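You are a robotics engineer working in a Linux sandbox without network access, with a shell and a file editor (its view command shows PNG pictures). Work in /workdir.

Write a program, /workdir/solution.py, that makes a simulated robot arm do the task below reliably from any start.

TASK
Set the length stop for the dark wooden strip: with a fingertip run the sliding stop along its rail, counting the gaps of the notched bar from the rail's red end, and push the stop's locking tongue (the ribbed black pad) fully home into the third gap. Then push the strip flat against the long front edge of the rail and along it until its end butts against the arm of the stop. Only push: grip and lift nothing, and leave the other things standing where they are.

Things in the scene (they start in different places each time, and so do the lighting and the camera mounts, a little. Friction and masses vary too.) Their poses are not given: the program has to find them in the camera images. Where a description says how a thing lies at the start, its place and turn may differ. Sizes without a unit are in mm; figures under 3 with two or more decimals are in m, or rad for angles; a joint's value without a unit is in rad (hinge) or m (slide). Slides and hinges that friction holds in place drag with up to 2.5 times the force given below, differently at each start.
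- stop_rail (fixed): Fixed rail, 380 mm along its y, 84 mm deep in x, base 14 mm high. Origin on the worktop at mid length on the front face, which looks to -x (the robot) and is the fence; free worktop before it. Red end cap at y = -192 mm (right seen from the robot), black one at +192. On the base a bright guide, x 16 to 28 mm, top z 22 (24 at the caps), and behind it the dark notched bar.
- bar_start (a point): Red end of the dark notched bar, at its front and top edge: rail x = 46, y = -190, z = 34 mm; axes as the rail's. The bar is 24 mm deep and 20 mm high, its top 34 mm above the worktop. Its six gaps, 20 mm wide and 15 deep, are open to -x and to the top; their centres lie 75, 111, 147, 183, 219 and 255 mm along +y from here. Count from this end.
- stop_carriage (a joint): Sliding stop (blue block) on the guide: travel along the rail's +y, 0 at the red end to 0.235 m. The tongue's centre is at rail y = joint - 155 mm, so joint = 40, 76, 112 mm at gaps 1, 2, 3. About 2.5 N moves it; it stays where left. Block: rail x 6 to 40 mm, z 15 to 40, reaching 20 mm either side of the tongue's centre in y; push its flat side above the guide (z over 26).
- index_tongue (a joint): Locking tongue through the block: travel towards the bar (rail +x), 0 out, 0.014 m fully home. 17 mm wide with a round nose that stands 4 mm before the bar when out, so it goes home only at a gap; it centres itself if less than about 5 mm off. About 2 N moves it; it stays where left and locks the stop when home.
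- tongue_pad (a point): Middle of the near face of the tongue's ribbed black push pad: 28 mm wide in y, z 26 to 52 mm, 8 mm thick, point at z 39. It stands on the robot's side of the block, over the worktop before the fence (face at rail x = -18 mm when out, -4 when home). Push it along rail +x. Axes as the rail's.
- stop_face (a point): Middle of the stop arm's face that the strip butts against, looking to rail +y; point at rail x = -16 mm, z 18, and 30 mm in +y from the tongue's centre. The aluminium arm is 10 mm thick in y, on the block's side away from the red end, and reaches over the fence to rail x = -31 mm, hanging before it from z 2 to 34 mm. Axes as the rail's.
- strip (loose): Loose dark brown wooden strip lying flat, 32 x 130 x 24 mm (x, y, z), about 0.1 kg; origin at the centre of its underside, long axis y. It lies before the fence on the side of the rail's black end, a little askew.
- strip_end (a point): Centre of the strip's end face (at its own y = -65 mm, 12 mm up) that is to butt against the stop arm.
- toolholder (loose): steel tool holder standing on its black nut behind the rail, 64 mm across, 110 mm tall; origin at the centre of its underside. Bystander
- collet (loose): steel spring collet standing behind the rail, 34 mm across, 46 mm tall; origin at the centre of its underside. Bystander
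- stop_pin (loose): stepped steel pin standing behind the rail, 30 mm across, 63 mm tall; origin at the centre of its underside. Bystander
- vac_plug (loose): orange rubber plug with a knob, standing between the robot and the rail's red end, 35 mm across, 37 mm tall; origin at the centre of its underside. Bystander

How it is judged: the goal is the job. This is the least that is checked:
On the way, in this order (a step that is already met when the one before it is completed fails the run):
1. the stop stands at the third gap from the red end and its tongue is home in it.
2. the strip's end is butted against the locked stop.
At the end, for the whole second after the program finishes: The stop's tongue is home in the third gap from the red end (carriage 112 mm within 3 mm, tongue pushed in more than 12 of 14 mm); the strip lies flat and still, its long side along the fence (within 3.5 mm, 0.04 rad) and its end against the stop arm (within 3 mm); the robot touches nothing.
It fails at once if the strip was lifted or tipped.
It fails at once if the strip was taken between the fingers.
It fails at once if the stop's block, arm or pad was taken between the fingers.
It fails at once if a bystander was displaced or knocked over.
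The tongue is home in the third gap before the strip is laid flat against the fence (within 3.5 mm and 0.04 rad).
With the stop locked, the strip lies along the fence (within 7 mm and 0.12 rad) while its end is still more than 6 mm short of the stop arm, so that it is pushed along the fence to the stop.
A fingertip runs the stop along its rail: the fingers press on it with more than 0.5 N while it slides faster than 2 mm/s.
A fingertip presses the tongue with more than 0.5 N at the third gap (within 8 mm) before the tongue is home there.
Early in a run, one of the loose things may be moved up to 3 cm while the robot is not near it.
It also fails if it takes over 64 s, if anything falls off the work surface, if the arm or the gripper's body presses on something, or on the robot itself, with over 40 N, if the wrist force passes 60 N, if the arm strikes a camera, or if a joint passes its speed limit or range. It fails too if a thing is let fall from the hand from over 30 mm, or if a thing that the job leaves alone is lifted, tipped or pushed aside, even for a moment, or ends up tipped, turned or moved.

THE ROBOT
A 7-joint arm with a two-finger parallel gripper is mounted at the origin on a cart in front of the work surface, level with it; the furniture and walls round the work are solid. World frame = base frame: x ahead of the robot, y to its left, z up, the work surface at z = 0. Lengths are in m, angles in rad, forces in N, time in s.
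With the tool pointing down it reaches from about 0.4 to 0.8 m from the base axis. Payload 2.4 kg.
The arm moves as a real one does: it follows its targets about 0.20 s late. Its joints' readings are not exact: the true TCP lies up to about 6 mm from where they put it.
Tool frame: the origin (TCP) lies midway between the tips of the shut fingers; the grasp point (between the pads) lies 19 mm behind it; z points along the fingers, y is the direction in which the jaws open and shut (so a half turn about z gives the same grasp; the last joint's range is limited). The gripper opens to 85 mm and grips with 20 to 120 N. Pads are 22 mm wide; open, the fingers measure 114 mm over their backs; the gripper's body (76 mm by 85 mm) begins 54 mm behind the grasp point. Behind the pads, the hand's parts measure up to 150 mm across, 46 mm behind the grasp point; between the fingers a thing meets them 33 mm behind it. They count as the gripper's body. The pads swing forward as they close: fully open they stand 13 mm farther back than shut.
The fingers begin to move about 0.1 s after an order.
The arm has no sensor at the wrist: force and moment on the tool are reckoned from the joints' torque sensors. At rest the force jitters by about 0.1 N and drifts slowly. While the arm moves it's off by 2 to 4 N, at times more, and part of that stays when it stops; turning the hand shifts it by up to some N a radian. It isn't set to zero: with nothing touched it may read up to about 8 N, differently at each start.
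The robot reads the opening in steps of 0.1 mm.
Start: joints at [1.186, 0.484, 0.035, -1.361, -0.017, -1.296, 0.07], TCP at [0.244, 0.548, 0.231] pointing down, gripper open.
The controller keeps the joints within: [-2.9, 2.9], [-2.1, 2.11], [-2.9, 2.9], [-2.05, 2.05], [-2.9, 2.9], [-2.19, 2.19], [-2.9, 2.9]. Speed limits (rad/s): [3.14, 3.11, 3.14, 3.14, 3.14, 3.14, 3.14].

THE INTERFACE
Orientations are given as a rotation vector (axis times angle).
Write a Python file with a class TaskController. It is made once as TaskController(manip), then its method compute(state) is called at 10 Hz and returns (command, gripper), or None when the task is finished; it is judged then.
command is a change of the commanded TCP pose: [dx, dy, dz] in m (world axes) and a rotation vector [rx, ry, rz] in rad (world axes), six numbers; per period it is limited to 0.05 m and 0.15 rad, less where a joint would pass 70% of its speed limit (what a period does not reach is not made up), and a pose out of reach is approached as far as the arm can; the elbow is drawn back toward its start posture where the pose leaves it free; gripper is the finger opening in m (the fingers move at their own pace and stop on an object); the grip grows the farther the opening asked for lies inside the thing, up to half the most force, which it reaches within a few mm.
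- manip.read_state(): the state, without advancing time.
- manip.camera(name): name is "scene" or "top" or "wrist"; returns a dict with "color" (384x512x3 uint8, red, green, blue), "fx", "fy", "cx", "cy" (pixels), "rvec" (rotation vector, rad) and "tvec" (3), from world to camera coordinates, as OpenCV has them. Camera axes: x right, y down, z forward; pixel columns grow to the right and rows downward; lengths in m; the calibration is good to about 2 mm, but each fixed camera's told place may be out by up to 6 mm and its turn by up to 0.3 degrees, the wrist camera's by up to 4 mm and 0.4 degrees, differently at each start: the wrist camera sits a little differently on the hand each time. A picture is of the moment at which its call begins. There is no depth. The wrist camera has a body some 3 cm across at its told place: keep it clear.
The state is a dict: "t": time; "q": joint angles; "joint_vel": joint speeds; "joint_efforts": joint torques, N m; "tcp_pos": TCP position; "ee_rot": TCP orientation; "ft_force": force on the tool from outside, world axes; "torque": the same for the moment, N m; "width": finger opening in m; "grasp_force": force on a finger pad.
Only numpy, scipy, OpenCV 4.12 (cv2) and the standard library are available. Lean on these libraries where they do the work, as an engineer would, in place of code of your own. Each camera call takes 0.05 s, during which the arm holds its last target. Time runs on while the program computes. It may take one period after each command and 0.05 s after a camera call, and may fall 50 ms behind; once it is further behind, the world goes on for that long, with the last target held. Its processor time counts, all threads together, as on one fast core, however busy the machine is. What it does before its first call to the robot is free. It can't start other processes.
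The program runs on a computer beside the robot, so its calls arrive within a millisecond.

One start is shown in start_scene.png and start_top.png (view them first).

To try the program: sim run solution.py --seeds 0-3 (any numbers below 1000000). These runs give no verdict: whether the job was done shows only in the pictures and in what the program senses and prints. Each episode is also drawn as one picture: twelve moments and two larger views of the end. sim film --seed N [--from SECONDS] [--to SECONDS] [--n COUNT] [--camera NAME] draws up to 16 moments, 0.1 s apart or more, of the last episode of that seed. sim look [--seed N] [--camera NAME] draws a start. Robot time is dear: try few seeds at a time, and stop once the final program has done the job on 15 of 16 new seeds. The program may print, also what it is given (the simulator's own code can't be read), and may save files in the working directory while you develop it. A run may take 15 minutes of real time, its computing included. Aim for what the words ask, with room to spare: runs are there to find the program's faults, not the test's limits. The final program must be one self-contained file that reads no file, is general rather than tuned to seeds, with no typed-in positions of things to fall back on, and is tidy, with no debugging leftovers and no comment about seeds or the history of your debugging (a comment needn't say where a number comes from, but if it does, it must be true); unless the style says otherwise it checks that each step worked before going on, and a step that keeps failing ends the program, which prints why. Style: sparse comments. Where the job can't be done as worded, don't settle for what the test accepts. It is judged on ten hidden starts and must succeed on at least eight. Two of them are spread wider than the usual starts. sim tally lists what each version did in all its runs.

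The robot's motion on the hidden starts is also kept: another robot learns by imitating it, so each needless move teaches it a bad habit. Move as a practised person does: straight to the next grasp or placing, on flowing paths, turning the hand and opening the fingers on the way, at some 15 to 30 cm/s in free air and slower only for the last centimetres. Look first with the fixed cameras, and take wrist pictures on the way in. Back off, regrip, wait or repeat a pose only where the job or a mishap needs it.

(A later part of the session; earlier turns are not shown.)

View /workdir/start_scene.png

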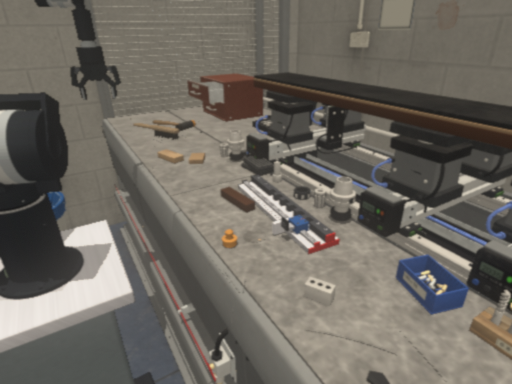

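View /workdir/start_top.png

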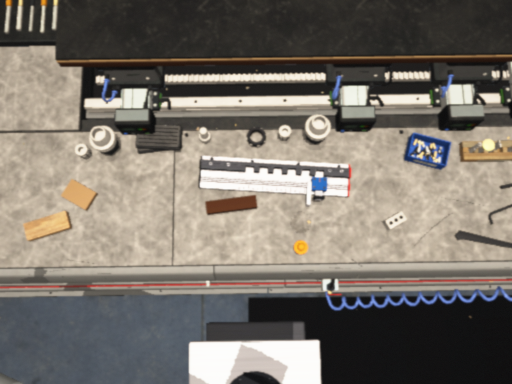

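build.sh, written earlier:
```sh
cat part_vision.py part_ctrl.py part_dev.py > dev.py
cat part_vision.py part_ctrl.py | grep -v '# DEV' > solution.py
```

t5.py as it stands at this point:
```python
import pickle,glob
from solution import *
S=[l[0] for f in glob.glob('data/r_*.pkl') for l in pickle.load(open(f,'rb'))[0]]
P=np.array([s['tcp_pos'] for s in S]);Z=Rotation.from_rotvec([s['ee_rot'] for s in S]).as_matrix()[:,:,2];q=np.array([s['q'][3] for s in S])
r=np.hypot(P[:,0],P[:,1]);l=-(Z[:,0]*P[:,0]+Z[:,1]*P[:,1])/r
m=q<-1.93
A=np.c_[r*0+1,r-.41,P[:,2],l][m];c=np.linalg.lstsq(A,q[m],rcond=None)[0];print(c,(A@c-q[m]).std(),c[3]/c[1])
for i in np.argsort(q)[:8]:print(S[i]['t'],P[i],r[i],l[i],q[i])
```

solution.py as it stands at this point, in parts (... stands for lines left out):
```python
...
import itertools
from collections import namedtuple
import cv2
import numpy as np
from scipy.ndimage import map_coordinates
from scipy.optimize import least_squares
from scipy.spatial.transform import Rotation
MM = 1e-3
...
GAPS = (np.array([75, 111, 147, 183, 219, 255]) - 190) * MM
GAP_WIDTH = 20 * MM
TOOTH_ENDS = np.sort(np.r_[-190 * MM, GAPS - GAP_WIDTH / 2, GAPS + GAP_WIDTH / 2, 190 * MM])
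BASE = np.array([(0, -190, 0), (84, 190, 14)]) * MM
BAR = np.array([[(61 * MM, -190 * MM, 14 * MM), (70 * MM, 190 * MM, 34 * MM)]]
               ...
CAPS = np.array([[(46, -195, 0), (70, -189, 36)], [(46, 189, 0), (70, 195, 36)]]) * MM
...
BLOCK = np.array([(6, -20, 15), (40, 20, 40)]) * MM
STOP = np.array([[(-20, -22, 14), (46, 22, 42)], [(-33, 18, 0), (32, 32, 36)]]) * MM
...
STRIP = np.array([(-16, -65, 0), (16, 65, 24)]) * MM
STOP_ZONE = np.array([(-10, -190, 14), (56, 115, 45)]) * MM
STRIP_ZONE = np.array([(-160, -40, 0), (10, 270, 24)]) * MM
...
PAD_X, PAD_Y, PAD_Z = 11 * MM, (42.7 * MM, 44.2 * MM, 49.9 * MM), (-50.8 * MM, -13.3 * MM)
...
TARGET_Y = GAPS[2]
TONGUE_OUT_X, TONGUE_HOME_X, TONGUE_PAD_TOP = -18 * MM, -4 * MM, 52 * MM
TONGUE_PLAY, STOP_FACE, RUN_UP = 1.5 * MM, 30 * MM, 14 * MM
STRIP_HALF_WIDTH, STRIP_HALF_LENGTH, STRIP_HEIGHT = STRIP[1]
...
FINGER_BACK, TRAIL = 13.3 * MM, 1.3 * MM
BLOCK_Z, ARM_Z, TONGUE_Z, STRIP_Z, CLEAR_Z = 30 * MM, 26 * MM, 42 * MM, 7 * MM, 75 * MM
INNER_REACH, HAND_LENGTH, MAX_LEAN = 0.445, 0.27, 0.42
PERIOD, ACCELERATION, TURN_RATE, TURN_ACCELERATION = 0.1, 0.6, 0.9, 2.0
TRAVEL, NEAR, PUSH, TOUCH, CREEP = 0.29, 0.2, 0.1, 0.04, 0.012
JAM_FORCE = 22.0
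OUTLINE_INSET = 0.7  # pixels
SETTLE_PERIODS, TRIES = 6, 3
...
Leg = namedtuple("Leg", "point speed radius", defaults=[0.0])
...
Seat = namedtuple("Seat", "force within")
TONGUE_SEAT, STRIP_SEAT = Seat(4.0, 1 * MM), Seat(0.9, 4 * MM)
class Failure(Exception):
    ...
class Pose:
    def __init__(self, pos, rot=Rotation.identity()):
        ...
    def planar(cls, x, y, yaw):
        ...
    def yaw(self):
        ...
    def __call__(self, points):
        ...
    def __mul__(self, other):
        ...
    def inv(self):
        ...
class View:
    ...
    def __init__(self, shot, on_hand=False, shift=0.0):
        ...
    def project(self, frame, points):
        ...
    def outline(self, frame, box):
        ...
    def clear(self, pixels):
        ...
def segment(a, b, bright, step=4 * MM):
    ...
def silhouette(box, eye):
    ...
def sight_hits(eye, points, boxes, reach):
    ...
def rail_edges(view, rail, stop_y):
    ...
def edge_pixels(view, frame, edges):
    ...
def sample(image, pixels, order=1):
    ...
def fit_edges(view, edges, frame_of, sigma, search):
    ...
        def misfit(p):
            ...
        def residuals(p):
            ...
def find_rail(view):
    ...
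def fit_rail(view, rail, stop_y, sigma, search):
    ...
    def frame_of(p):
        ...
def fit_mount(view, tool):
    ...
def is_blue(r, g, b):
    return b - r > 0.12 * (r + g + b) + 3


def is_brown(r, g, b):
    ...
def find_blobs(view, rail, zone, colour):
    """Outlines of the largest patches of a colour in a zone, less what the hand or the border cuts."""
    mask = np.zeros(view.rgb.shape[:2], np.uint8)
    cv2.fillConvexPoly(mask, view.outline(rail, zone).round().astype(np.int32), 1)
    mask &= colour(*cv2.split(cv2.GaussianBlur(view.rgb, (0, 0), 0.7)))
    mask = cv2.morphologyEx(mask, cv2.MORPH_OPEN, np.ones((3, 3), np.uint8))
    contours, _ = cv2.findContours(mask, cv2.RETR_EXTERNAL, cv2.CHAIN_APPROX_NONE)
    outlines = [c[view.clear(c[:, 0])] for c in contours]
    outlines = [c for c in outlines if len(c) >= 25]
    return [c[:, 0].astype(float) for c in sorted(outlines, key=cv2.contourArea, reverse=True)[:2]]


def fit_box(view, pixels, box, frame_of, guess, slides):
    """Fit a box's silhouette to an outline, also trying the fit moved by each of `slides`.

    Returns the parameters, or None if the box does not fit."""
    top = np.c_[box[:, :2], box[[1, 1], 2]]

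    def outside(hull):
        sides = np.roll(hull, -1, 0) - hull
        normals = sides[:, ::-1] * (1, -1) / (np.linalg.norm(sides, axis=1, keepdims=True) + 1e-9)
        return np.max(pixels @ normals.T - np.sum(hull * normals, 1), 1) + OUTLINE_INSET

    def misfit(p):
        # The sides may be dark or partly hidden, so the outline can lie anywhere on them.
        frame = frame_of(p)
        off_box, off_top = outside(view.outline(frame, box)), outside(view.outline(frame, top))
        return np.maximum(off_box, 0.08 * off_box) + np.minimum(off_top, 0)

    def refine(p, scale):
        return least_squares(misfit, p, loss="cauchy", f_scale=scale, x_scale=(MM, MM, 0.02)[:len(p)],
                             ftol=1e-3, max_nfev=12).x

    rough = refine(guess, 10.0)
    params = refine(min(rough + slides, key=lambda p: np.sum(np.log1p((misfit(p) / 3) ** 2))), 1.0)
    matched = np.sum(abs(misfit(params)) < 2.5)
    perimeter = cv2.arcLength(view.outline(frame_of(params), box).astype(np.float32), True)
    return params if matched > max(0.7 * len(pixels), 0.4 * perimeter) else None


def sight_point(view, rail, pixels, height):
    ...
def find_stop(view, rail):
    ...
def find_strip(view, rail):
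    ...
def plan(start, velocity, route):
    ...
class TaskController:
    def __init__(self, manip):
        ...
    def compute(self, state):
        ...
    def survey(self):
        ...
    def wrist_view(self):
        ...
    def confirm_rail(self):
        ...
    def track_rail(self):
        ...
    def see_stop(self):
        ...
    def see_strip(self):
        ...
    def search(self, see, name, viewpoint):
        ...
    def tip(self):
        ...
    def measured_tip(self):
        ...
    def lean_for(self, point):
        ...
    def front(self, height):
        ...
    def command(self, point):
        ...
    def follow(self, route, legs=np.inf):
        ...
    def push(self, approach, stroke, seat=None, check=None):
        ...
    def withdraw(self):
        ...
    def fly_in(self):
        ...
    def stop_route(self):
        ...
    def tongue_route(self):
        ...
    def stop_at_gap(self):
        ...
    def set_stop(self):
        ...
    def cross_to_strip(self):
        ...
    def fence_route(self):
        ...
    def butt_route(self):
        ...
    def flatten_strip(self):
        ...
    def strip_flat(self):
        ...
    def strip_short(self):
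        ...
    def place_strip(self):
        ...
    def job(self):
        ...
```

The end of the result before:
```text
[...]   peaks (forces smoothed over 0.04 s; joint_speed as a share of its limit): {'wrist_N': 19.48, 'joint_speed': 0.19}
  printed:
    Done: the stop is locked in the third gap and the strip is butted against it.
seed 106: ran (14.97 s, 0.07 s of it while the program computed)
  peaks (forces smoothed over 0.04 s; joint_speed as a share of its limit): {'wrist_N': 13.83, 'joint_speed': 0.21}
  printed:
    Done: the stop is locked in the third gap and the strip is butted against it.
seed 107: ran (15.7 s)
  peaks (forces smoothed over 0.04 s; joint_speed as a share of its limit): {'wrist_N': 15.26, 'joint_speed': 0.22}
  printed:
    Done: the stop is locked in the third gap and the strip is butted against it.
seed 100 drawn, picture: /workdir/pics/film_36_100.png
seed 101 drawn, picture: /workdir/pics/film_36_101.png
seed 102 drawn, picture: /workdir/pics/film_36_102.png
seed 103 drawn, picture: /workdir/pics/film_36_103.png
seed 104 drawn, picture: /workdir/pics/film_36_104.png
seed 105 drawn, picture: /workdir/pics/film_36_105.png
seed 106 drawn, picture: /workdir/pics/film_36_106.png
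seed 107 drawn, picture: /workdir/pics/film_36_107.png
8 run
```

```bash
cd /workdir; python3 -c "
import cv2,numpy as np
I=[cv2.imread(f'pics/film_36_{s}.png')[675:] for s in range(100,108)]
I=[np.hstack([i[:330,100:600],cv2.resize(i[150:315,740:1040],None,fx=2,fy=2,interpolation=cv2.INTER_CUBIC)]) for i in I]
cv2.imwrite('pics/z.png',np.vstack([np.hstack(I[k:k+2]) for k in range(0,8,2)]))"; sim run dev.py --seeds 100 | cut -c1-210
```

View /workdir/pics/z.png

```text
seed 100: ran (18.47 s, 0.12 s of it while the program computed)
  peaks (forces smoothed over 0.04 s; joint_speed as a share of its limit): {'wrist_N': 14.29, 'joint_speed': 0.23}
  printed:
    0.0 survey [ 0.7  1.9 -0.1] | tip [-314.8  590.3  231.2] rail [ 475.7  -79.4   -0.     0.    -0.  -136.2] joint 54.0 strip [-39.6 133.5  76.5] lean 0.00
       box 214 0.59 0.65 -1.66
    4.0 confirm | tip [ 14.7 -30.1 148.4] rail [ 479.1  -74.2   -0.3   -0.8   -0.7 -158.5] joint 54.7 strip [-39.6 133.5  76.5] lean 0.00
    5.2 track | tip [  20.4 -144.    41.6] rail [ 480.9  -73.8   -0.7    0.7    0.4 -158.6] joint 54.7 strip [-39.6 133.5  76.5] lean 0.00
    6.6 push 5.5 4.5 short 1.9 cmd [ 23. -75.  30.] | tip [ 22.1 -76.9  30.4] rail [ 480.9  -73.8   -0.7    0.7    0.4 -158.6] joint 54.7 strip [-39.6 133.5  76.5] lean 0.00
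       box 348 0.66 0.72 -1.19
    7.6 see_stop False | tip [-41.5 -56.2  43.6] rail [ 479.6  -75.1   -1.    -1.    -0.4 -157.8] joint 54.7 strip [-39.6 133.5  76.5] lean 0.01
    8.3 see_stop True | tip [-51.9 -56.4  65.9] rail [ 479.9  -75.3   -0.7   -1.4   -0.2 -157.6] joint 111.3 strip [-39.6 133.5  76.5] lean 0.01
    8.9 see_stop True | tip [-43.4 -50.9  59.8] rail [ 479.7  -74.7   -1.2   -0.    -0.5 -158.2] joint 111.2 strip [-39.6 133.5  76.5] lean 0.01
    10.2 push 11.0 4.6 short 0.2 cmd [-10.9 -43.   42. ] | tip [-15.3 -42.6  41.9] rail [ 479.7  -74.7   -1.2   -0.    -0.5 -158.2] joint 111.2 strip [-39.6 133.5  76.5] lean 0.01
       rail 110 0.62
    11.2 see_strip True | tip [-49.6  58.8  71.2] rail [ 478.   -72.6   -1.     0.6   -0.3 -157.8] joint 111.2 strip [-39.7 133.8  71.8] lean 0.07
    13.2 push 5.7 2.5 short 0.8 cmd [-41.6 132.7   7. ] | tip [-45.2 132.7   7. ] rail [ 478.   -72.6   -1.     0.6   -0.3 -157.8] joint 111.2 strip [-39.7 133.8  71.8] lean 0.08
    13.7 see_strip True | tip [-51.1 143.3   6.7] rail [ 477.2  -72.7   -0.9    0.3   -0.3 -158. ] joint 111.2 strip [-16.2 131.8  -1.9] lean 0.08
    16.2 push 7.8 3.2 short -1.9 cmd [-22.2 125.8   7. ] | tip [-22.2 128.4   7.1] rail [ 477.2  -72.7   -0.9    0.3   -0.3 -158. ] joint 111.2 strip [-16.2 131.8  -1.9] lean 0.08
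    17.1 see_strip True | tip [-21.7 140.9  67.7] rail [ 477.   -74.4   -0.6    0.2    0.1 -157.8] joint 111.2 strip [-16.3  49.6  -7.4] lean 0.08
    job ended at 17.1
    Done: the stop is locked in the third gap and the strip is butted against it.
    cb1e91 q4min -1.978
seed 100 drawn, picture: /workdir/pics/film_37_100.png
1 run
```

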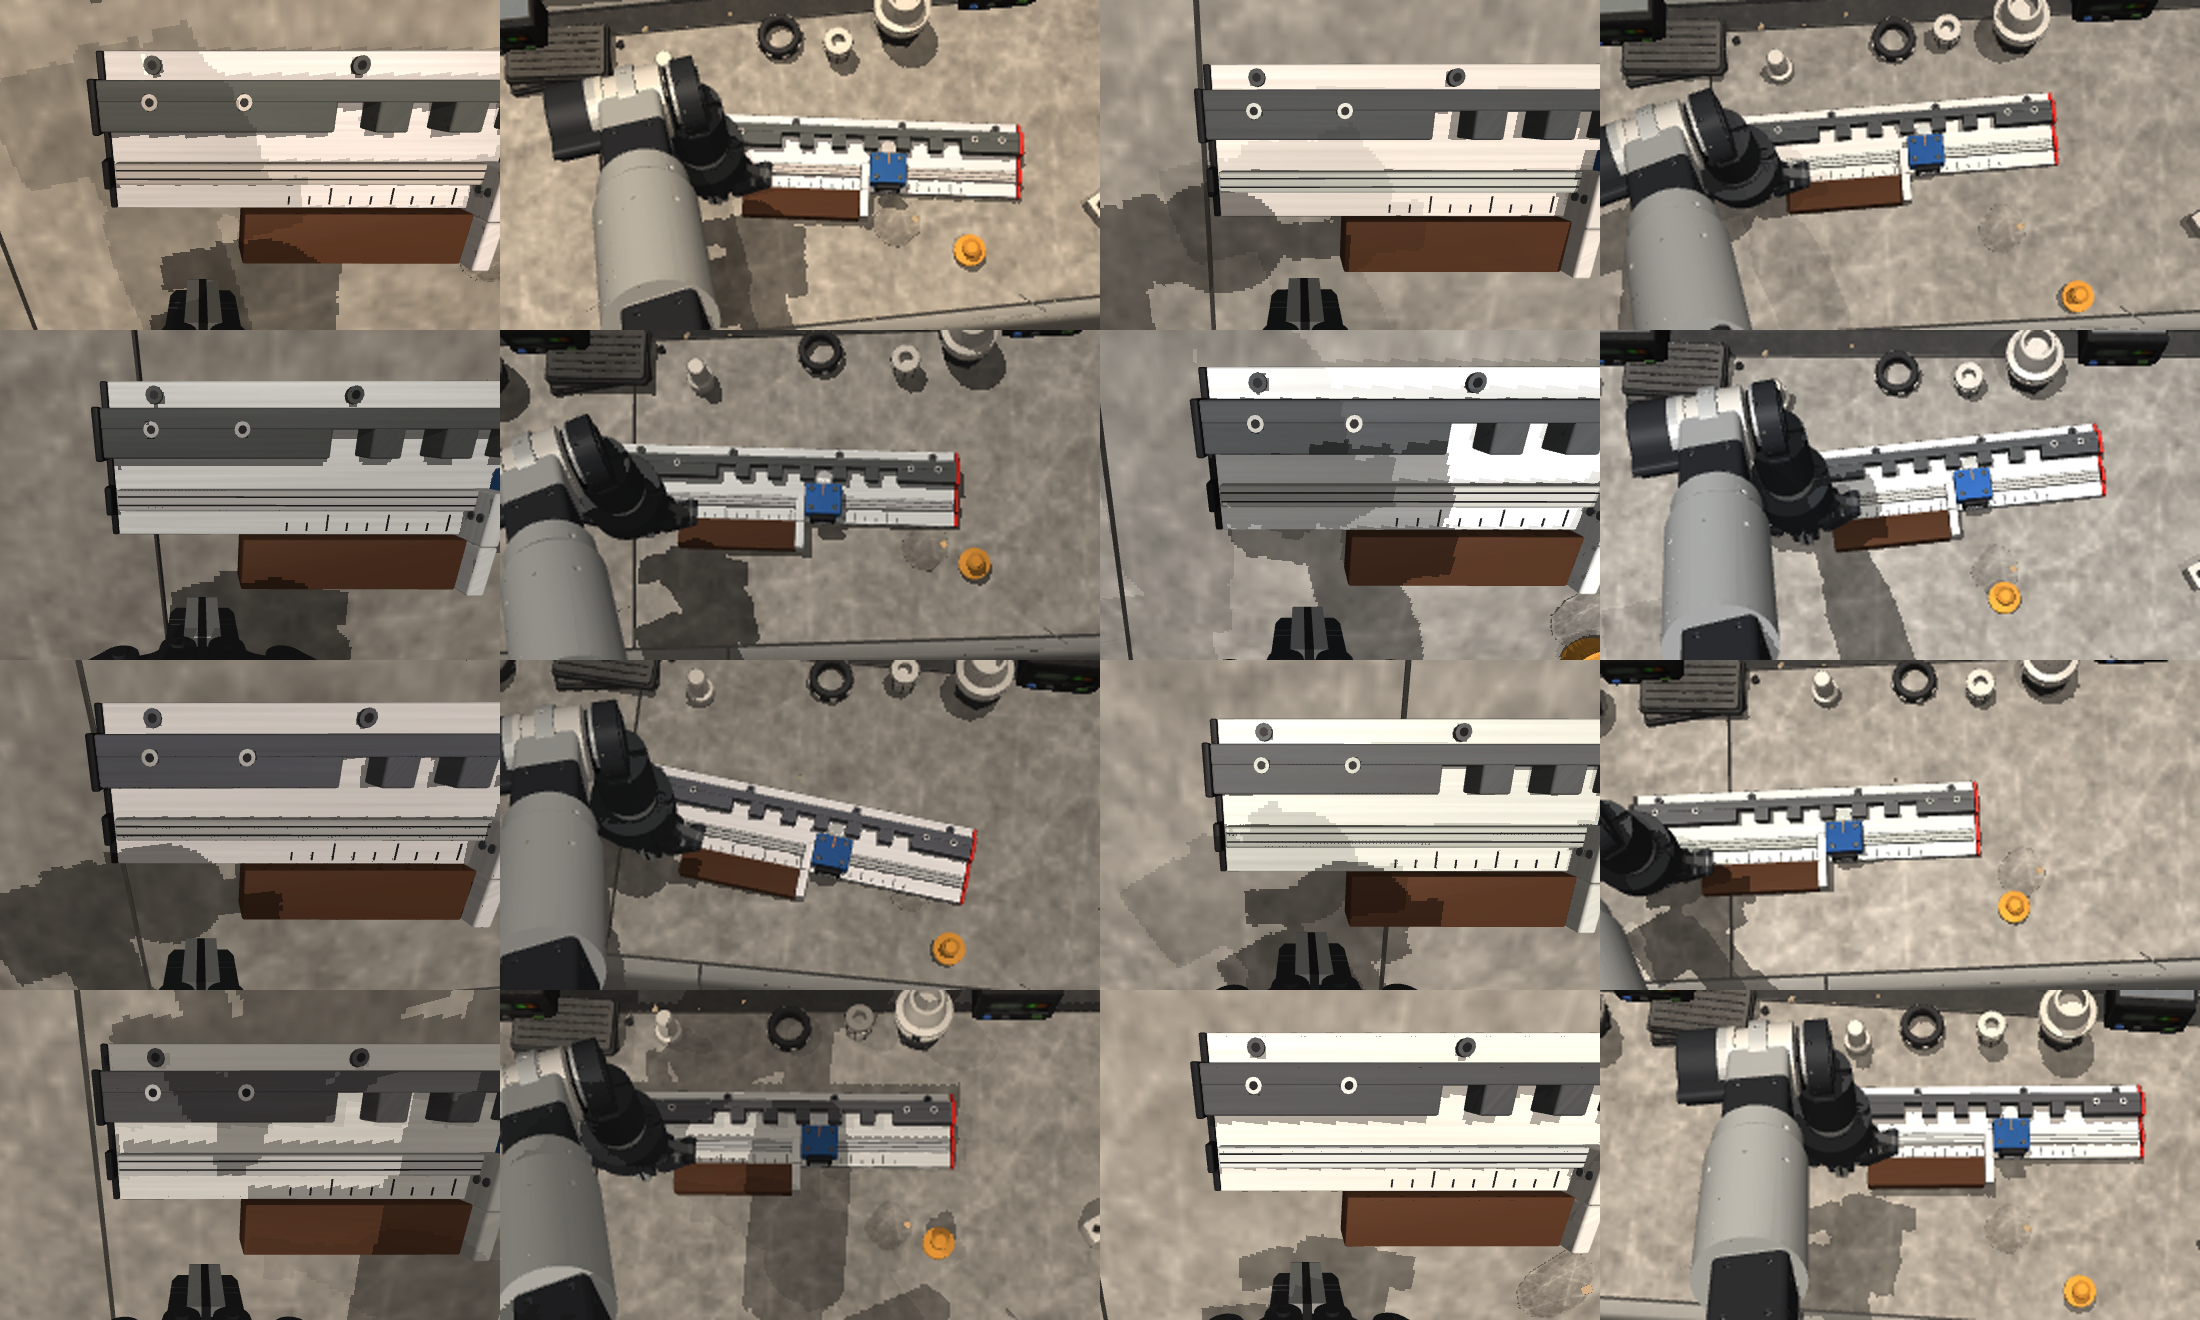

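```bash
cd /workdir; cat > t8.py <<'E'
import pickle,sys
from solution import *
ims=[]
for a in sys.argv[1:]:
    h,i=a.split(':');log,pics,m=pickle.load(open(f'data/r_{h}.pkl','rb'))
    n,s,c=pics[int(i)]
    r=[l[2] for l in log if l[0]['t']>max(s['t'],4.1)+1e-6][0]; r=Pose(r[0],Rotation.from_rotvec(r[1]))
    v=View(c,True,m); B=find_blobs(v,r,STOP_ZONE,is_blue)[0]; u0,v0=(B.mean(0)-70).astype(int).clip(0,[372,244])
    im=cv2.resize(c['color'][v0:v0+140,u0:u0+140],None,fx=5,fy=5,interpolation=cv2.INTER_CUBIC)
    for p in B: cv2.circle(im,tuple(((p-(u0,v0))*5+2).round().astype(int)),1,(0,255,0),-1)
    print(c['color'][int(B[:,1].mean()),u0+30:u0+110:6].tolist())
    ims.append(im)
cv2.imwrite('pics/z.png',np.hstack(ims)[...,::-1])
E
python3 t8.py cb1e91:2 cb1e91:5 cb1e91:6
```

View /workdir/pics/z.png

```text
[[153, 138, 135], [222, 213, 210], [208, 193, 191], [48, 74, 119], [61, 97, 156], [61, 98, 157], [58, 97, 157], [54, 92, 153], [56, 93, 150], [56, 93, 151], [53, 90, 146], [135, 128, 136], [173, 157, 150], [165, 151, 143]]
[[66, 86, 125], [52, 85, 136], [49, 83, 134], [48, 83, 134], [44, 81, 134], [45, 82, 136], [43, 82, 133], [43, 81, 133], [43, 81, 134], [45, 83, 134], [45, 82, 134], [48, 83, 133], [49, 81, 131], [47, 77, 124]]
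[[218, 202, 199], [56, 86, 135], [54, 84, 138], [53, 84, 135], [52, 84, 137], [50, 83, 136], [49, 81, 134], [48, 83, 135], [49, 82, 135], [49, 83, 134], [52, 82, 135], [52, 82, 132], [51, 83, 131], [61, 67, 89]]
```

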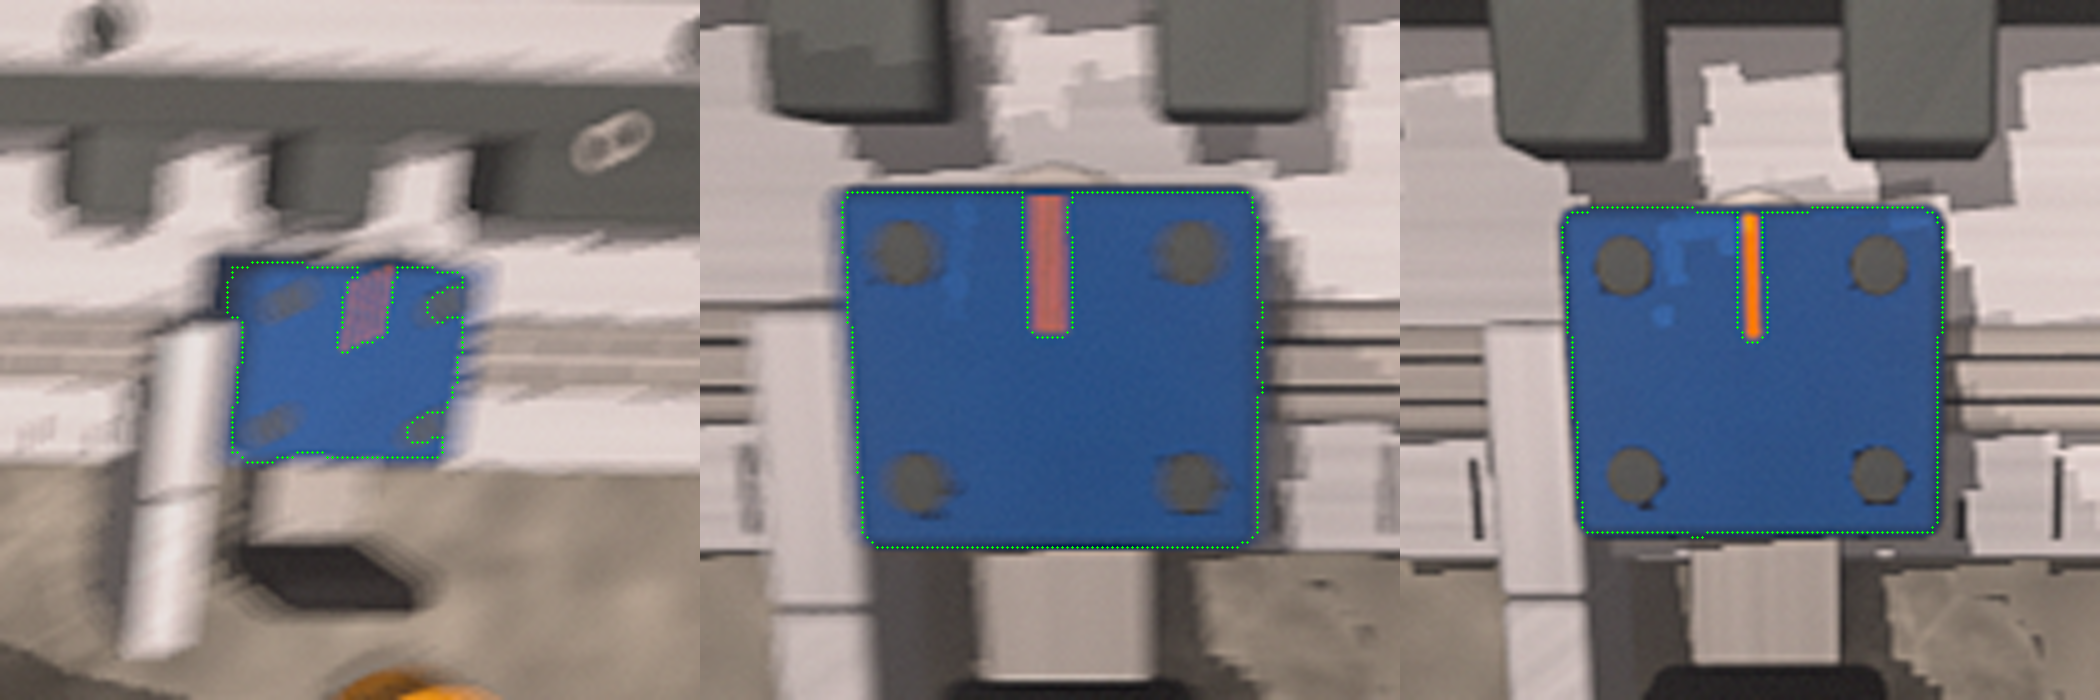

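```bash
cd /workdir; cp solution.py old_solution.py; python3 - <<'E'
def rep(a,b):
    global s
    assert s.count(a)==1,(s.count(a),a)
    s=s.replace(a,b)
s=open('part_vision.py').read()
rep('"""Outlines of the largest','"""Convex outlines of the largest')
rep('''    contours, _ = cv2.findContours(mask, cv2.RETR_EXTERNAL, cv2.CHAIN_APPROX_NONE)
''','''    for contour in cv2.findContours(mask, cv2.RETR_EXTERNAL, cv2.CHAIN_APPROX_SIMPLE)[0]:
        cv2.fillConvexPoly(mask, cv2.convexHull(contour), 1)
    contours, _ = cv2.findContours(mask, cv2.RETR_EXTERNAL, cv2.CHAIN_APPROX_NONE)
''')
rep("** 2))), 1.0)","** 2))), 2.0)")
rep("< 2.5)\n","< 3.5)\n")
rep("b - r > 0.12 *","b - r > 0.1 *")
open('part_vision.py','w').write(s)
E
sh build.sh; sed 's/    if matched < .78.*: print(.*/    STAT.append((round(matched \/ len(pixels), 2), round(matched \/ perimeter, 2)))/; s/^MM = 1e-3/MM = 1e-3; STAT = []/' dev.py > devstat.py
cat > t9.py <<'E'
import pickle,glob
import old_solution as O, devstat as N
import numpy as np
np.set_printoptions(precision=1,suppress=True)
N.print=lambda *a:0
for f in sorted(glob.glob('data/r_*.pkl')):
    log,pics,m=pickle.load(open(f,'rb')); out=[]
    for k,(n,s,c) in enumerate(pics):
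        if k==1: continue
        L=[l[2] for l in log if l[0]['t']>s['t']+1e-6] or [log[-1][2]]
        r=L[0] if f[7:13]!='cb1e91' or k!=2 else [l[2] for l in log if l[0]['t']>4.1][0]
        r=N.Pose(r[0],N.Rotation.from_rotvec(r[1])); v=N.View(c,k>0,m if k else 0.)
        tip=r.inv()(s['tcp_pos'])*1000
        if k<3 or (tip[0]<-35 and -70<tip[1]<-25):
            a,b=O.find_stop(v,r),N.find_stop(v,r); out.append(f"B{'None' if None in(a,b) else round((b-a)*1000,1)}{'!' if b is None else ''}{tuple(map(float,N.STAT[-1]))}")
        if k==0 or (k>2 and tip[1]>5 and tip[0]<-10):
            a,b=O.find_strip(v,r),N.find_strip(v,r); out.append(f"S{'None' if None in(a,b) else (b.pos-a.pos)[:2]*1000}{'!' if b is None else ''}{tuple(map(float,N.STAT[-1]))}")
    print(f[7:13],*out)
E
OMP_NUM_THREADS=1 python3 t9.py
```

```text
03076d B0.2(1.0, 0.85) S[0.8 0.1](1.0, 0.92) B-1.2(1.0, 0.86) B-0.3(1.0, 0.93) S[-0.3  0. ](1.0, 0.94) S[-0.   0.4](1.0, 0.86) S[-0.1 -0.2](1.0, 0.94)
05bb51 B-0.0(1.0, 0.83) S[ 0.3 -2. ](1.0, 0.86) B-0.4(1.0, 0.89) B0.0(1.0, 0.95) S[-0.4  0.2](1.0, 0.94) S[0.2 0. ](1.0, 0.87) S[-0.2 -0.2](1.0, 0.94)
4374b6 B-0.1(1.0, 0.85) S[ 0.6 -0.2](1.0, 0.91) B-0.4(1.0, 0.9) S[-0.4  0.1](1.0, 0.94) S[-0.3  0. ](1.0, 0.87) S[-0.4 -0.2](1.0, 0.94)
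4615b2 B-0.4(1.0, 0.86) S[0.7 0.3](1.0, 0.9) B-0.4(1.0, 0.9) B0.0(1.0, 0.95) B0.1(1.0, 0.95) B-0.0(1.0, 0.95) S[-0.4 -0. ](1.0, 0.83) S[-0.2  0. ](1.0, 0.87) S[-0.  -0.2](1.0, 0.94)
50b669 B0.8(1.0, 0.82) S[0.4 0.1](1.0, 0.9) B-0.5(1.0, 0.9) S[-0.3  0.2](1.0, 0.94) S[-0.2  0. ](1.0, 0.86) S[-0.  -0.4](1.0, 0.93)
5d8218 B-0.9(1.0, 0.89) S[0.9 0.2](1.0, 0.89) B-0.6(1.0, 0.88) S[-0.4 -0.1](1.0, 0.86) S[-0. -0.](1.0, 0.86) S[ 0. -0.](1.0, 0.97) S[-0.  -0.1](1.0, 0.96) S[-0.4 -0.2](1.0, 0.96)
7369c7 B-0.3(1.0, 0.82) S[ 0.7 -0.2](1.0, 0.91) B-0.6(1.0, 0.84) S[-0.3  0. ](1.0, 0.89) S[-0.3  0. ](1.0, 0.86) S[-0.  -0.3](1.0, 0.92)
760883 B-1.3(1.0, 0.85) S[ 1.1 -0. ](1.0, 0.9) B-0.4(1.0, 0.85) S[-0.5  0.3](1.0, 0.87) S[ 0.2 -0. ](1.0, 0.86) S[ 0.  -0.2](1.0, 0.93)
95e044 B-1.0(1.0, 0.85) S[0.9 0.4](1.0, 0.9) B-0.6(1.0, 0.89) S[-0.3  0.4](1.0, 0.9) S[-0.3 -0. ](1.0, 0.86) S[-0.2 -0.2](1.0, 0.93)
a5f3c2 B-0.2(1.0, 0.84) S[ 0.2 -0. ](1.0, 0.9) B-0.4(1.0, 0.89) B-0.1(1.0, 0.92) S[-0.5  0.2](1.0, 0.89) S[-0.   0.3](1.0, 0.84) S[-0.   0.1](1.0, 0.84)
a7ba6d B0.0(1.0, 0.85) S[ 0.5 -0.1](1.0, 0.93) B-0.7(1.0, 0.88) B0.1(1.0, 0.93) S[-0.4  0.2](1.0, 0.9) S[-0.3  0. ](1.0, 0.86) S[-0.3 -0.2](1.0, 0.94)
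cb1e91 B-0.0(1.0, 0.76) S[0. 1.](1.0, 0.87) BNone(1.0, 0.84) BNone(1.0, 0.93) B0.0(1.0, 0.95) B0.1(1.0, 0.93) S[-0.3 -0.2](1.0, 0.93) S[-0.3  0.5](1.0, 0.85) S[-0.1 -0.2](1.0, 0.93)
cbf213 B-0.1(1.0, 0.82) S[0.6 0.3](1.0, 0.91) B-0.5(1.0, 0.91) S[-0.3  0.1](1.0, 0.93) S[-0.1  0. ](1.0, 0.86) S[ 0. -0.](1.0, 0.97) S[-0.2 -0.3](1.0, 0.93)
dd0773 B-0.3(1.0, 0.84) S[0.7 0.5](1.0, 0.92) B-0.7(1.0, 0.89) B0.1(1.0, 0.94) S[-0.4  0.3](1.0, 0.91) S[0. 0.](1.0, 0.86) S[-0.1 -0.3](1.0, 0.94)
e2861d B-0.5(1.0, 0.81) S[-0.4 -0.2](1.0, 0.89) B-0.5(1.0, 0.9) S[-0.5  0.2](1.0, 0.95) S[-0.1 -0. ](1.0, 0.86) S[-0.  -0.2](1.0, 0.94)
```

```bash
cd /workdir; sim run solution.py --seeds 200-207 | grep -v 'drawn\|printed:'
```

```text
seed 200: ran (15.56 s, 0.06 s of it while the program computed)
  peaks (forces smoothed over 0.04 s; joint_speed as a share of its limit): {'wrist_N': 17.69, 'joint_speed': 0.21}
    Done: the stop is locked in the third gap and the strip is butted against it.
seed 201: ran (14.72 s, 0.12 s of it while the program computed)
  peaks (forces smoothed over 0.04 s; joint_speed as a share of its limit): {'wrist_N': 11.4, 'joint_speed': 0.22}
    Done: the stop is locked in the third gap and the strip is butted against it.
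seed 202: ran (15.39 s, 0.09 s of it while the program computed)
  peaks (forces smoothed over 0.04 s; joint_speed as a share of its limit): {'wrist_N': 18.9, 'joint_speed': 0.2}
    Done: the stop is locked in the third gap and the strip is butted against it.
seed 203: ran (15.25 s, 0.05 s of it while the program computed)
  peaks (forces smoothed over 0.04 s; joint_speed as a share of its limit): {'wrist_N': 15.04, 'joint_speed': 0.2}
    Done: the stop is locked in the third gap and the strip is butted against it.
seed 204: ran (15.2 s)
  peaks (forces smoothed over 0.04 s; joint_speed as a share of its limit): {'wrist_N': 12.72, 'joint_speed': 0.21}
    Done: the stop is locked in the third gap and the strip is butted against it.
seed 205: ran (15.45 s, 0.05 s of it while the program computed)
  peaks (forces smoothed over 0.04 s; joint_speed as a share of its limit): {'wrist_N': 13.24, 'joint_speed': 0.23}
    Done: the stop is locked in the third gap and the strip is butted against it.
seed 206: ran (15.68 s, 0.18 s of it while the program computed)
  peaks (forces smoothed over 0.04 s; joint_speed as a share of its limit): {'wrist_N': 17.62, 'joint_speed': 0.21}
    Done: the stop is locked in the third gap and the strip is butted against it.
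seed 207: ran (15.1 s)
  peaks (forces smoothed over 0.04 s; joint_speed as a share of its limit): {'wrist_N': 16.08, 'joint_speed': 0.21}
    Done: the stop is locked in the third gap and the strip is butted against it.
8 run
```

```bash
cd /workdir; sim run solution.py --seeds 208-215 | grep -v 'drawn\|printed:'; python3 -c "
import cv2,numpy as np,glob
for n,S in (('z',range(200,208)),('z2',range(208,216))):
    I=[cv2.imread(glob.glob(f'pics/film_*_{s}.png')[0])[675:] for s in S]
    I=[np.hstack([i[:330,150:600],cv2.resize(i[135:333,720:1050],None,fx=5/3,fy=5/3,interpolation=cv2.INTER_CUBIC)]) for i in I]
    cv2.imwrite(f'pics/{n}.png',np.vstack([np.hstack(I[k:k+2]) for k in range(0,8,2)]))"; sim tally | tail -20
```

View /workdir/pics/z.png

View /workdir/pics/z2.png

```text
seed 208: ran (15.15 s, 0.05 s of it while the program computed)
  peaks (forces smoothed over 0.04 s; joint_speed as a share of its limit): {'wrist_N': 19.22, 'joint_speed': 0.2}
    Done: the stop is locked in the third gap and the strip is butted against it.
seed 209: ran (15.72 s, 0.12 s of it while the program computed)
  peaks (forces smoothed over 0.04 s; joint_speed as a share of its limit): {'wrist_N': 17.51, 'joint_speed': 0.21}
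    Done: the stop is locked in the third gap and the strip is butted against it.
seed 210: ran (15.65 s, 0.15 s of it while the program computed)
  peaks (forces smoothed over 0.04 s; joint_speed as a share of its limit): {'wrist_N': 15.05, 'joint_speed': 0.2}
    Done: the stop is locked in the third gap and the strip is butted against it.
seed 211: ran (15.88 s, 0.08 s of it while the program computed)
  peaks (forces smoothed over 0.04 s; joint_speed as a share of its limit): {'wrist_N': 14.76, 'joint_speed': 0.21}
    Done: the stop is locked in the third gap and the strip is butted against it.
seed 212: ran (16.4 s)
  peaks (forces smoothed over 0.04 s; joint_speed as a share of its limit): {'wrist_N': 14.73, 'joint_speed': 0.21}
    Done: the stop is locked in the third gap and the strip is butted against it.
seed 213: ran (15.2 s)
  peaks (forces smoothed over 0.04 s; joint_speed as a share of its limit): {'wrist_N': 15.5, 'joint_speed': 0.2}
    Done: the stop is locked in the third gap and the strip is butted against it.
seed 214: ran (16.0 s)
  peaks (forces smoothed over 0.04 s; joint_speed as a share of its limit): {'wrist_N': 13.01, 'joint_speed': 0.22}
    Done: the stop is locked in the third gap and the strip is butted against it.
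seed 215: ran (15.45 s, 0.05 s of it while the program computed)
  peaks (forces smoothed over 0.04 s; joint_speed as a share of its limit): {'wrist_N': 16.11, 'joint_speed': 0.21}
    Done: the stop is locked in the third gap and the strip is butted against it.
8 run
version 1, probe0.py: 8 runs, on seeds 0-7; peak wrist force 0 N, highest fall 0 mm, largest shift of a thing to be left alone 0 mm
version 2, probe1.py: 1 runs, on seeds 0; peak wrist force 20 N, highest fall 0 mm, largest shift of a thing to be left alone 0 mm
version 3, dev.py: 1 runs, on seeds 0; peak wrist force 17 N, highest fall 0 mm, largest shift of a thing to be left alone 0 mm
version 4, dev.py: 2 runs, on seeds 0,5; peak wrist force 31 N, highest fall 0 mm, largest shift of a thing to be left alone 0 mm
version 5, dev.py: 4 runs, on seeds 1-2,6-7; peak wrist force 18 N, highest fall 0 mm, largest shift of a thing to be left alone 0 mm
version 6, dev.py: 6 runs, on seeds 6,8-12; peak wrist force 19 N, highest fall 0 mm, largest shift of a thing to be left alone 0 mm
version 7, dev.py: 4 runs, on seeds 8,11,13-14; peak wrist force 18 N, highest fall 0 mm, largest shift of a thing to be left alone 0 mm
version 8, stressA.py: 1 runs, on seeds 12; peak wrist force 12 N, highest fall 0 mm, largest shift of a thing to be left alone 0 mm
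version 9, stressB.py: 1 runs, on seeds 3; peak wrist force 15 N, highest fall 0 mm, largest shift of a thing to be left alone 0 mm
version 10, solution.py: 8 runs, on seeds 100-107; peak wrist force 20 N, highest fall 0 mm, largest shift of a thing to be left alone 0 mm
version 11, dev.py: 1 runs, on seeds 100; peak wrist force 14 N, highest fall 0 mm, largest shift of a thing to be left alone 0 mm
version 12, solution.py as it stands: 16 runs, on seeds 200-215; peak wrist force 19 N, highest fall 0 mm, largest shift of a thing to be left alone 0 mm
```

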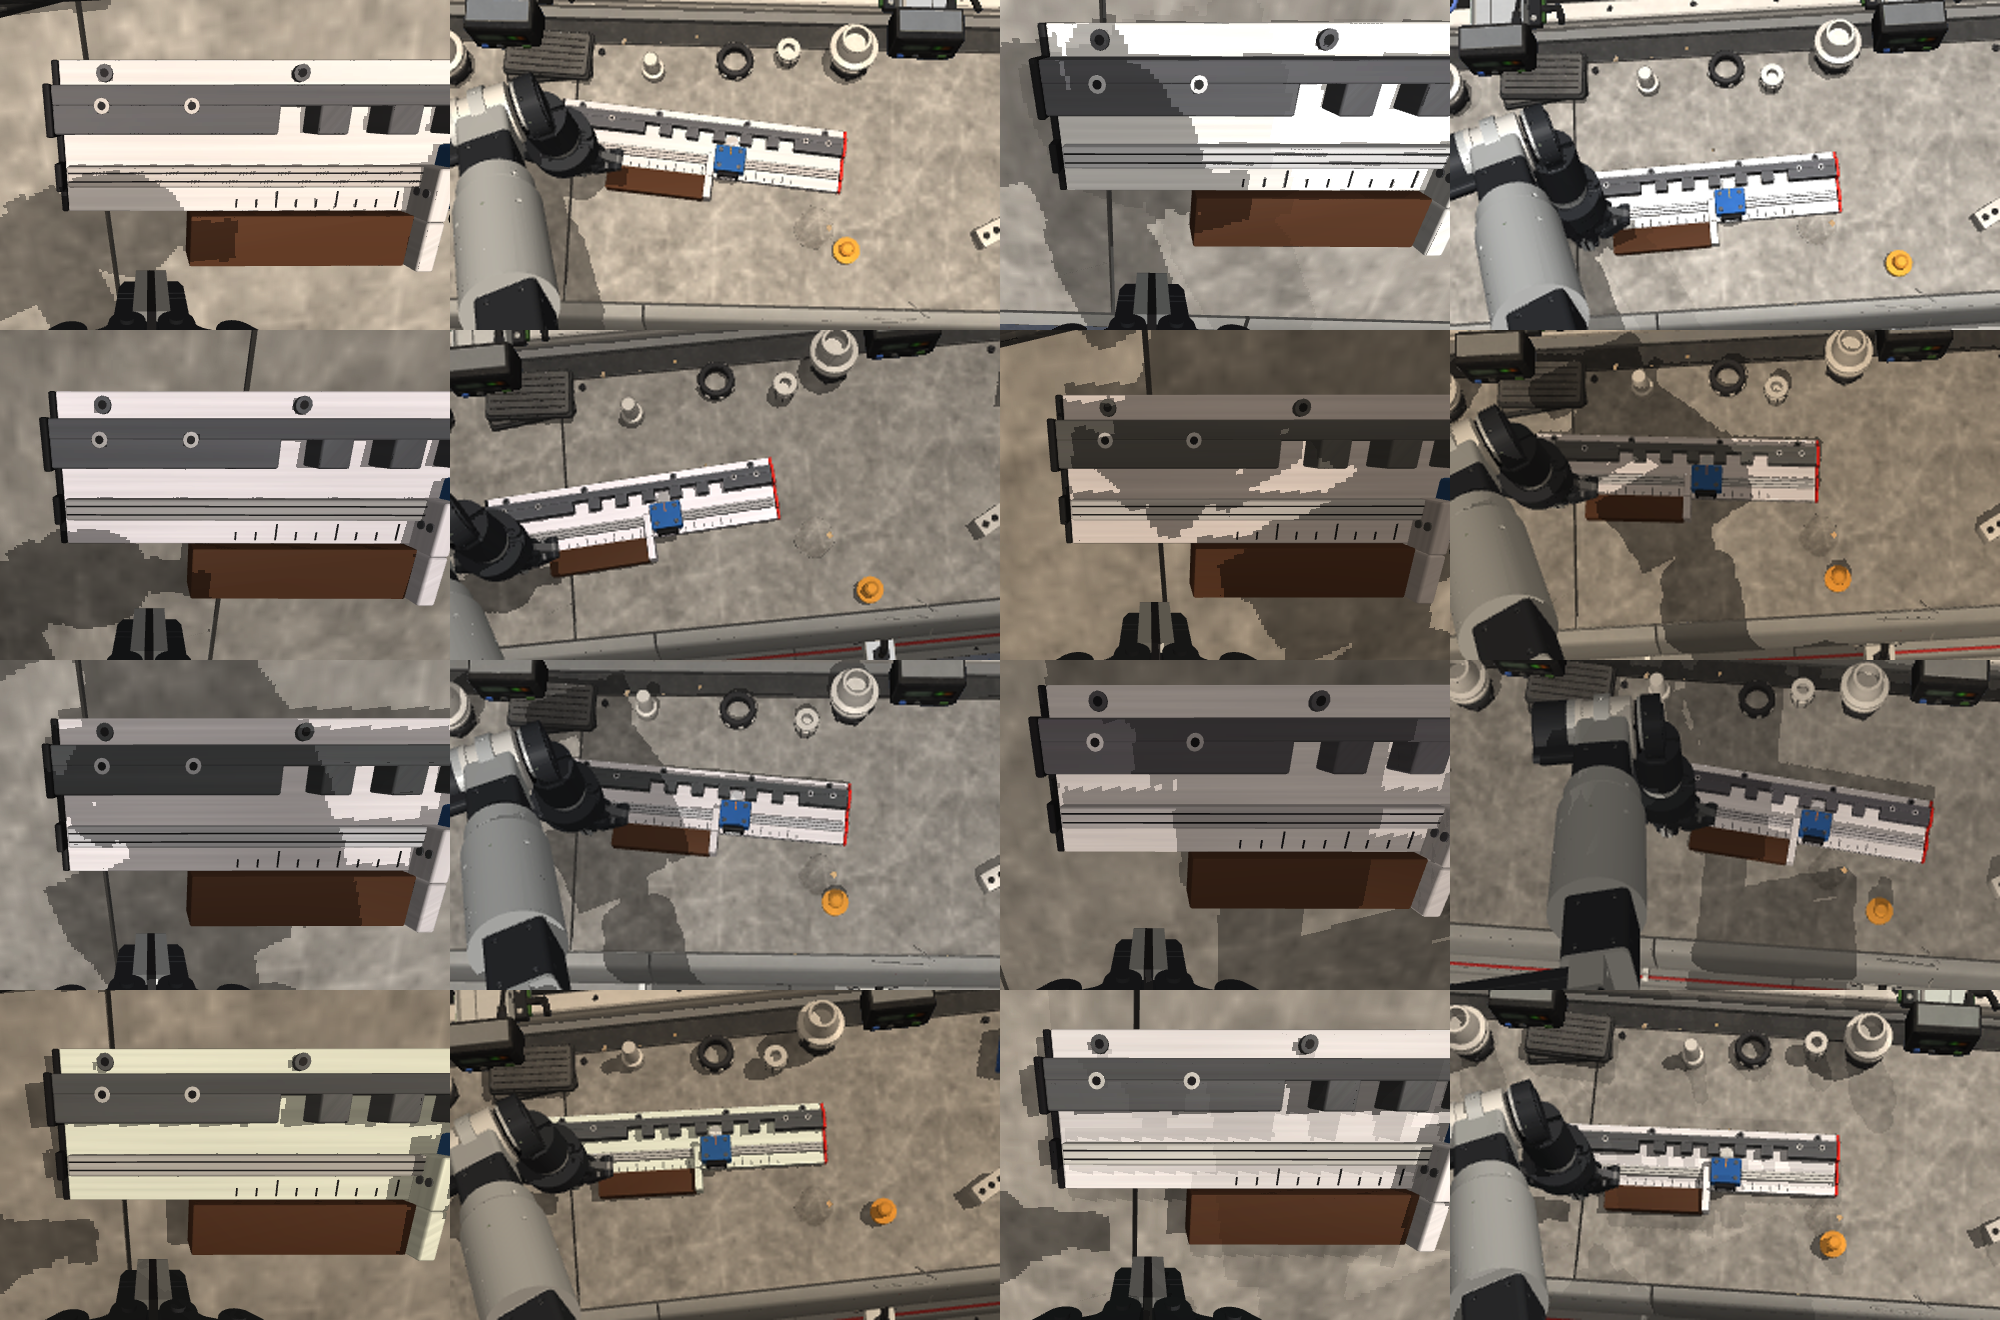

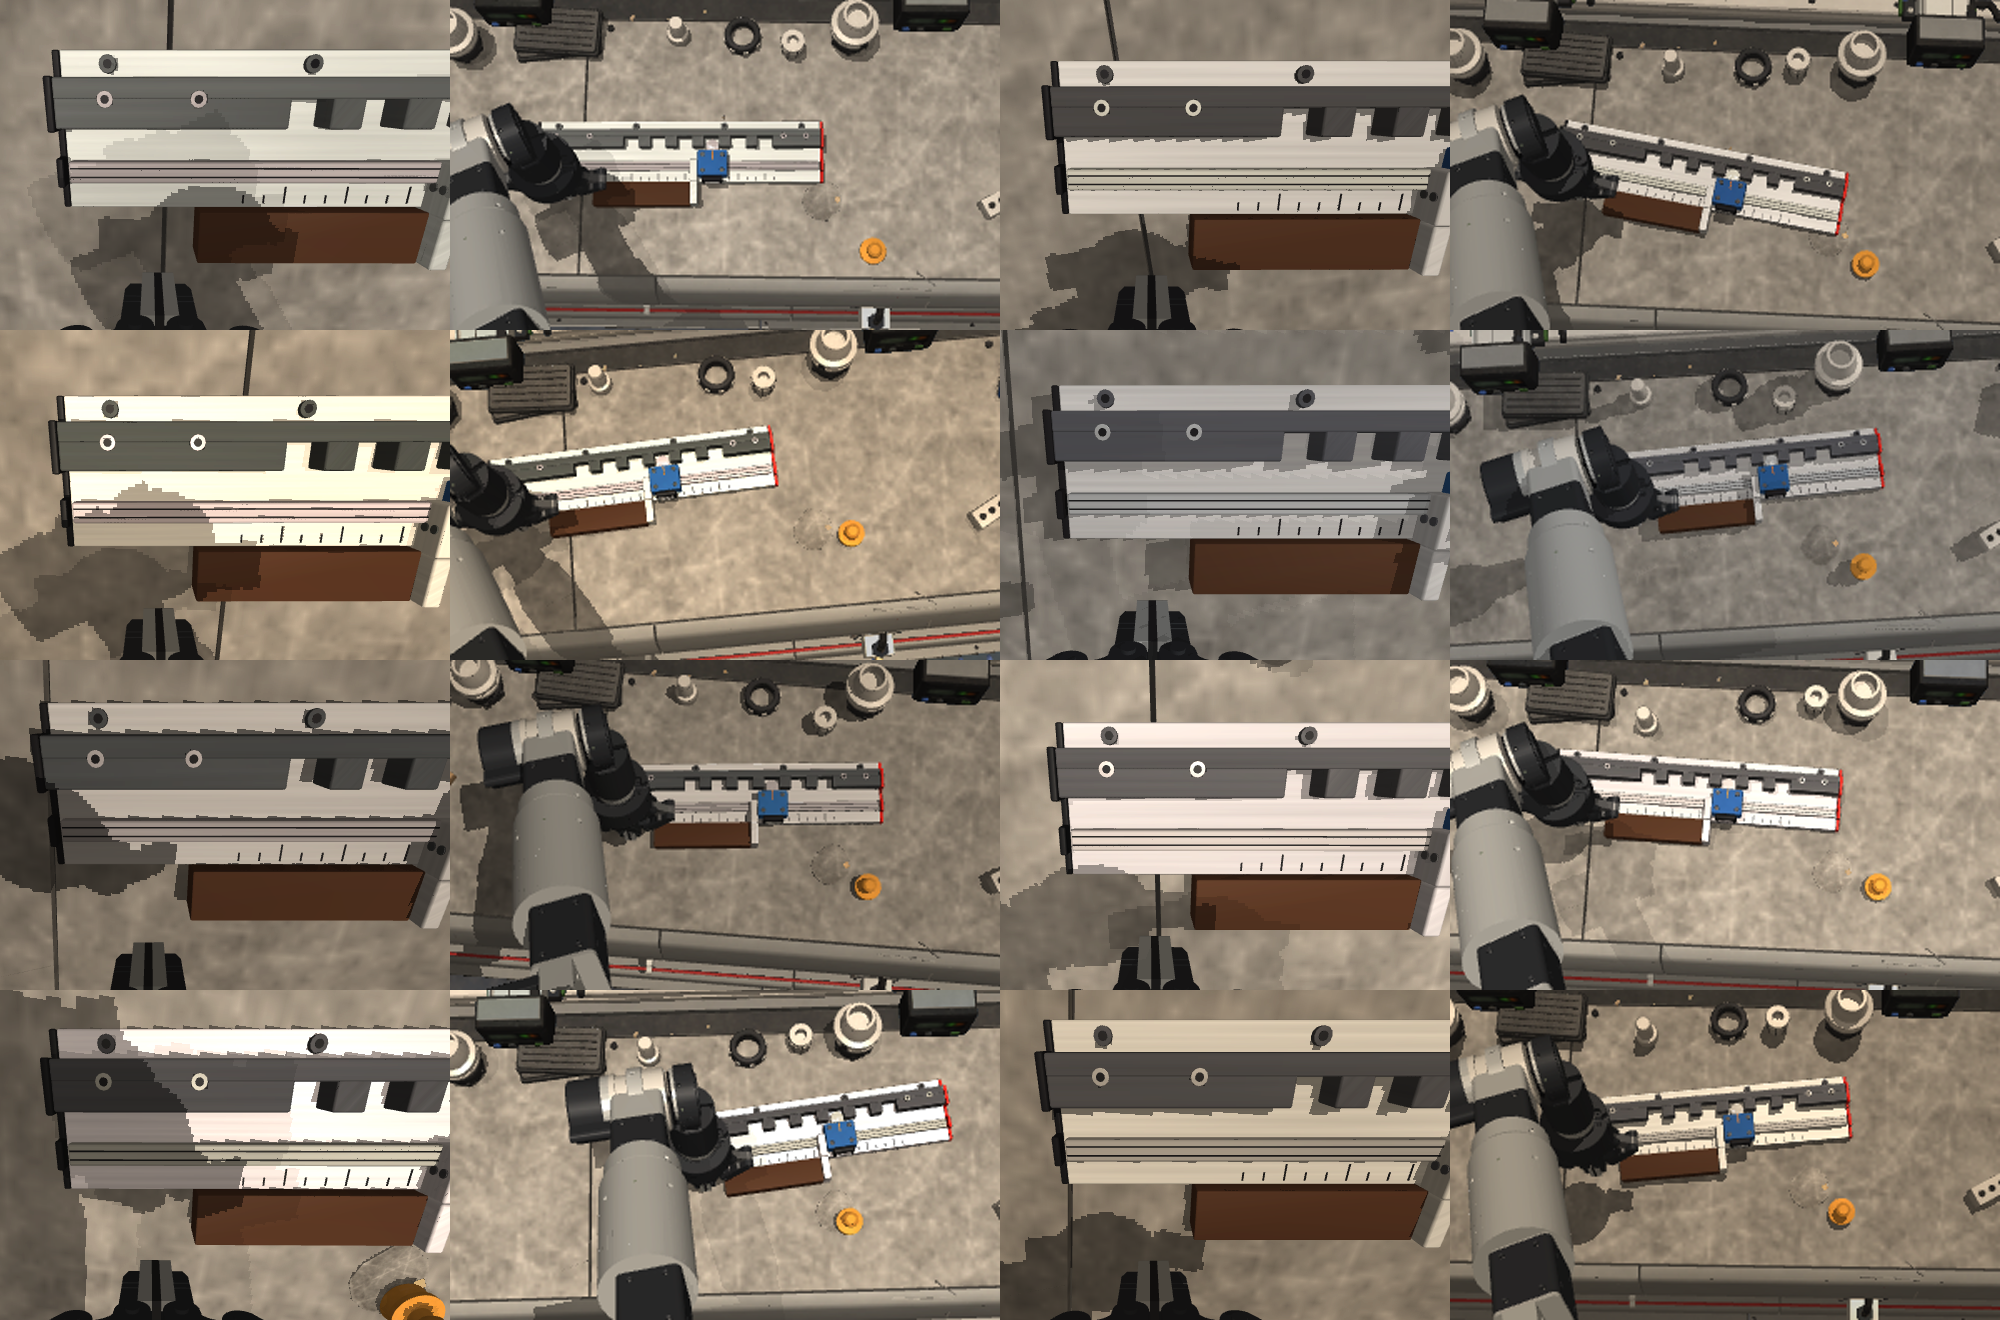

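```bash
cd /workdir; mkdir -p scratch; mv data ana*.py t[0-9l].py probe*.py part_*.py stress*.py dev*.py old_solution.py vis0.py build.sh scratch/; rm -rf __pycache__; ls; grep -n -i 'dev\|seed\|open(\|print' solution.py; sim tally | tail -1
```

```text
pics
scratch
solution.py
start_scene.png
start_top.png
374:            print("Done: the stop is locked in the third gap and the strip is butted against it.")
376:            print(f"Giving up: {failure}.")
version 12, solution.py as it stands: 16 runs, on seeds 200-215; peak wrist force 19 N, highest fall 0 mm, largest shift of a thing to be left alone 0 mm
```

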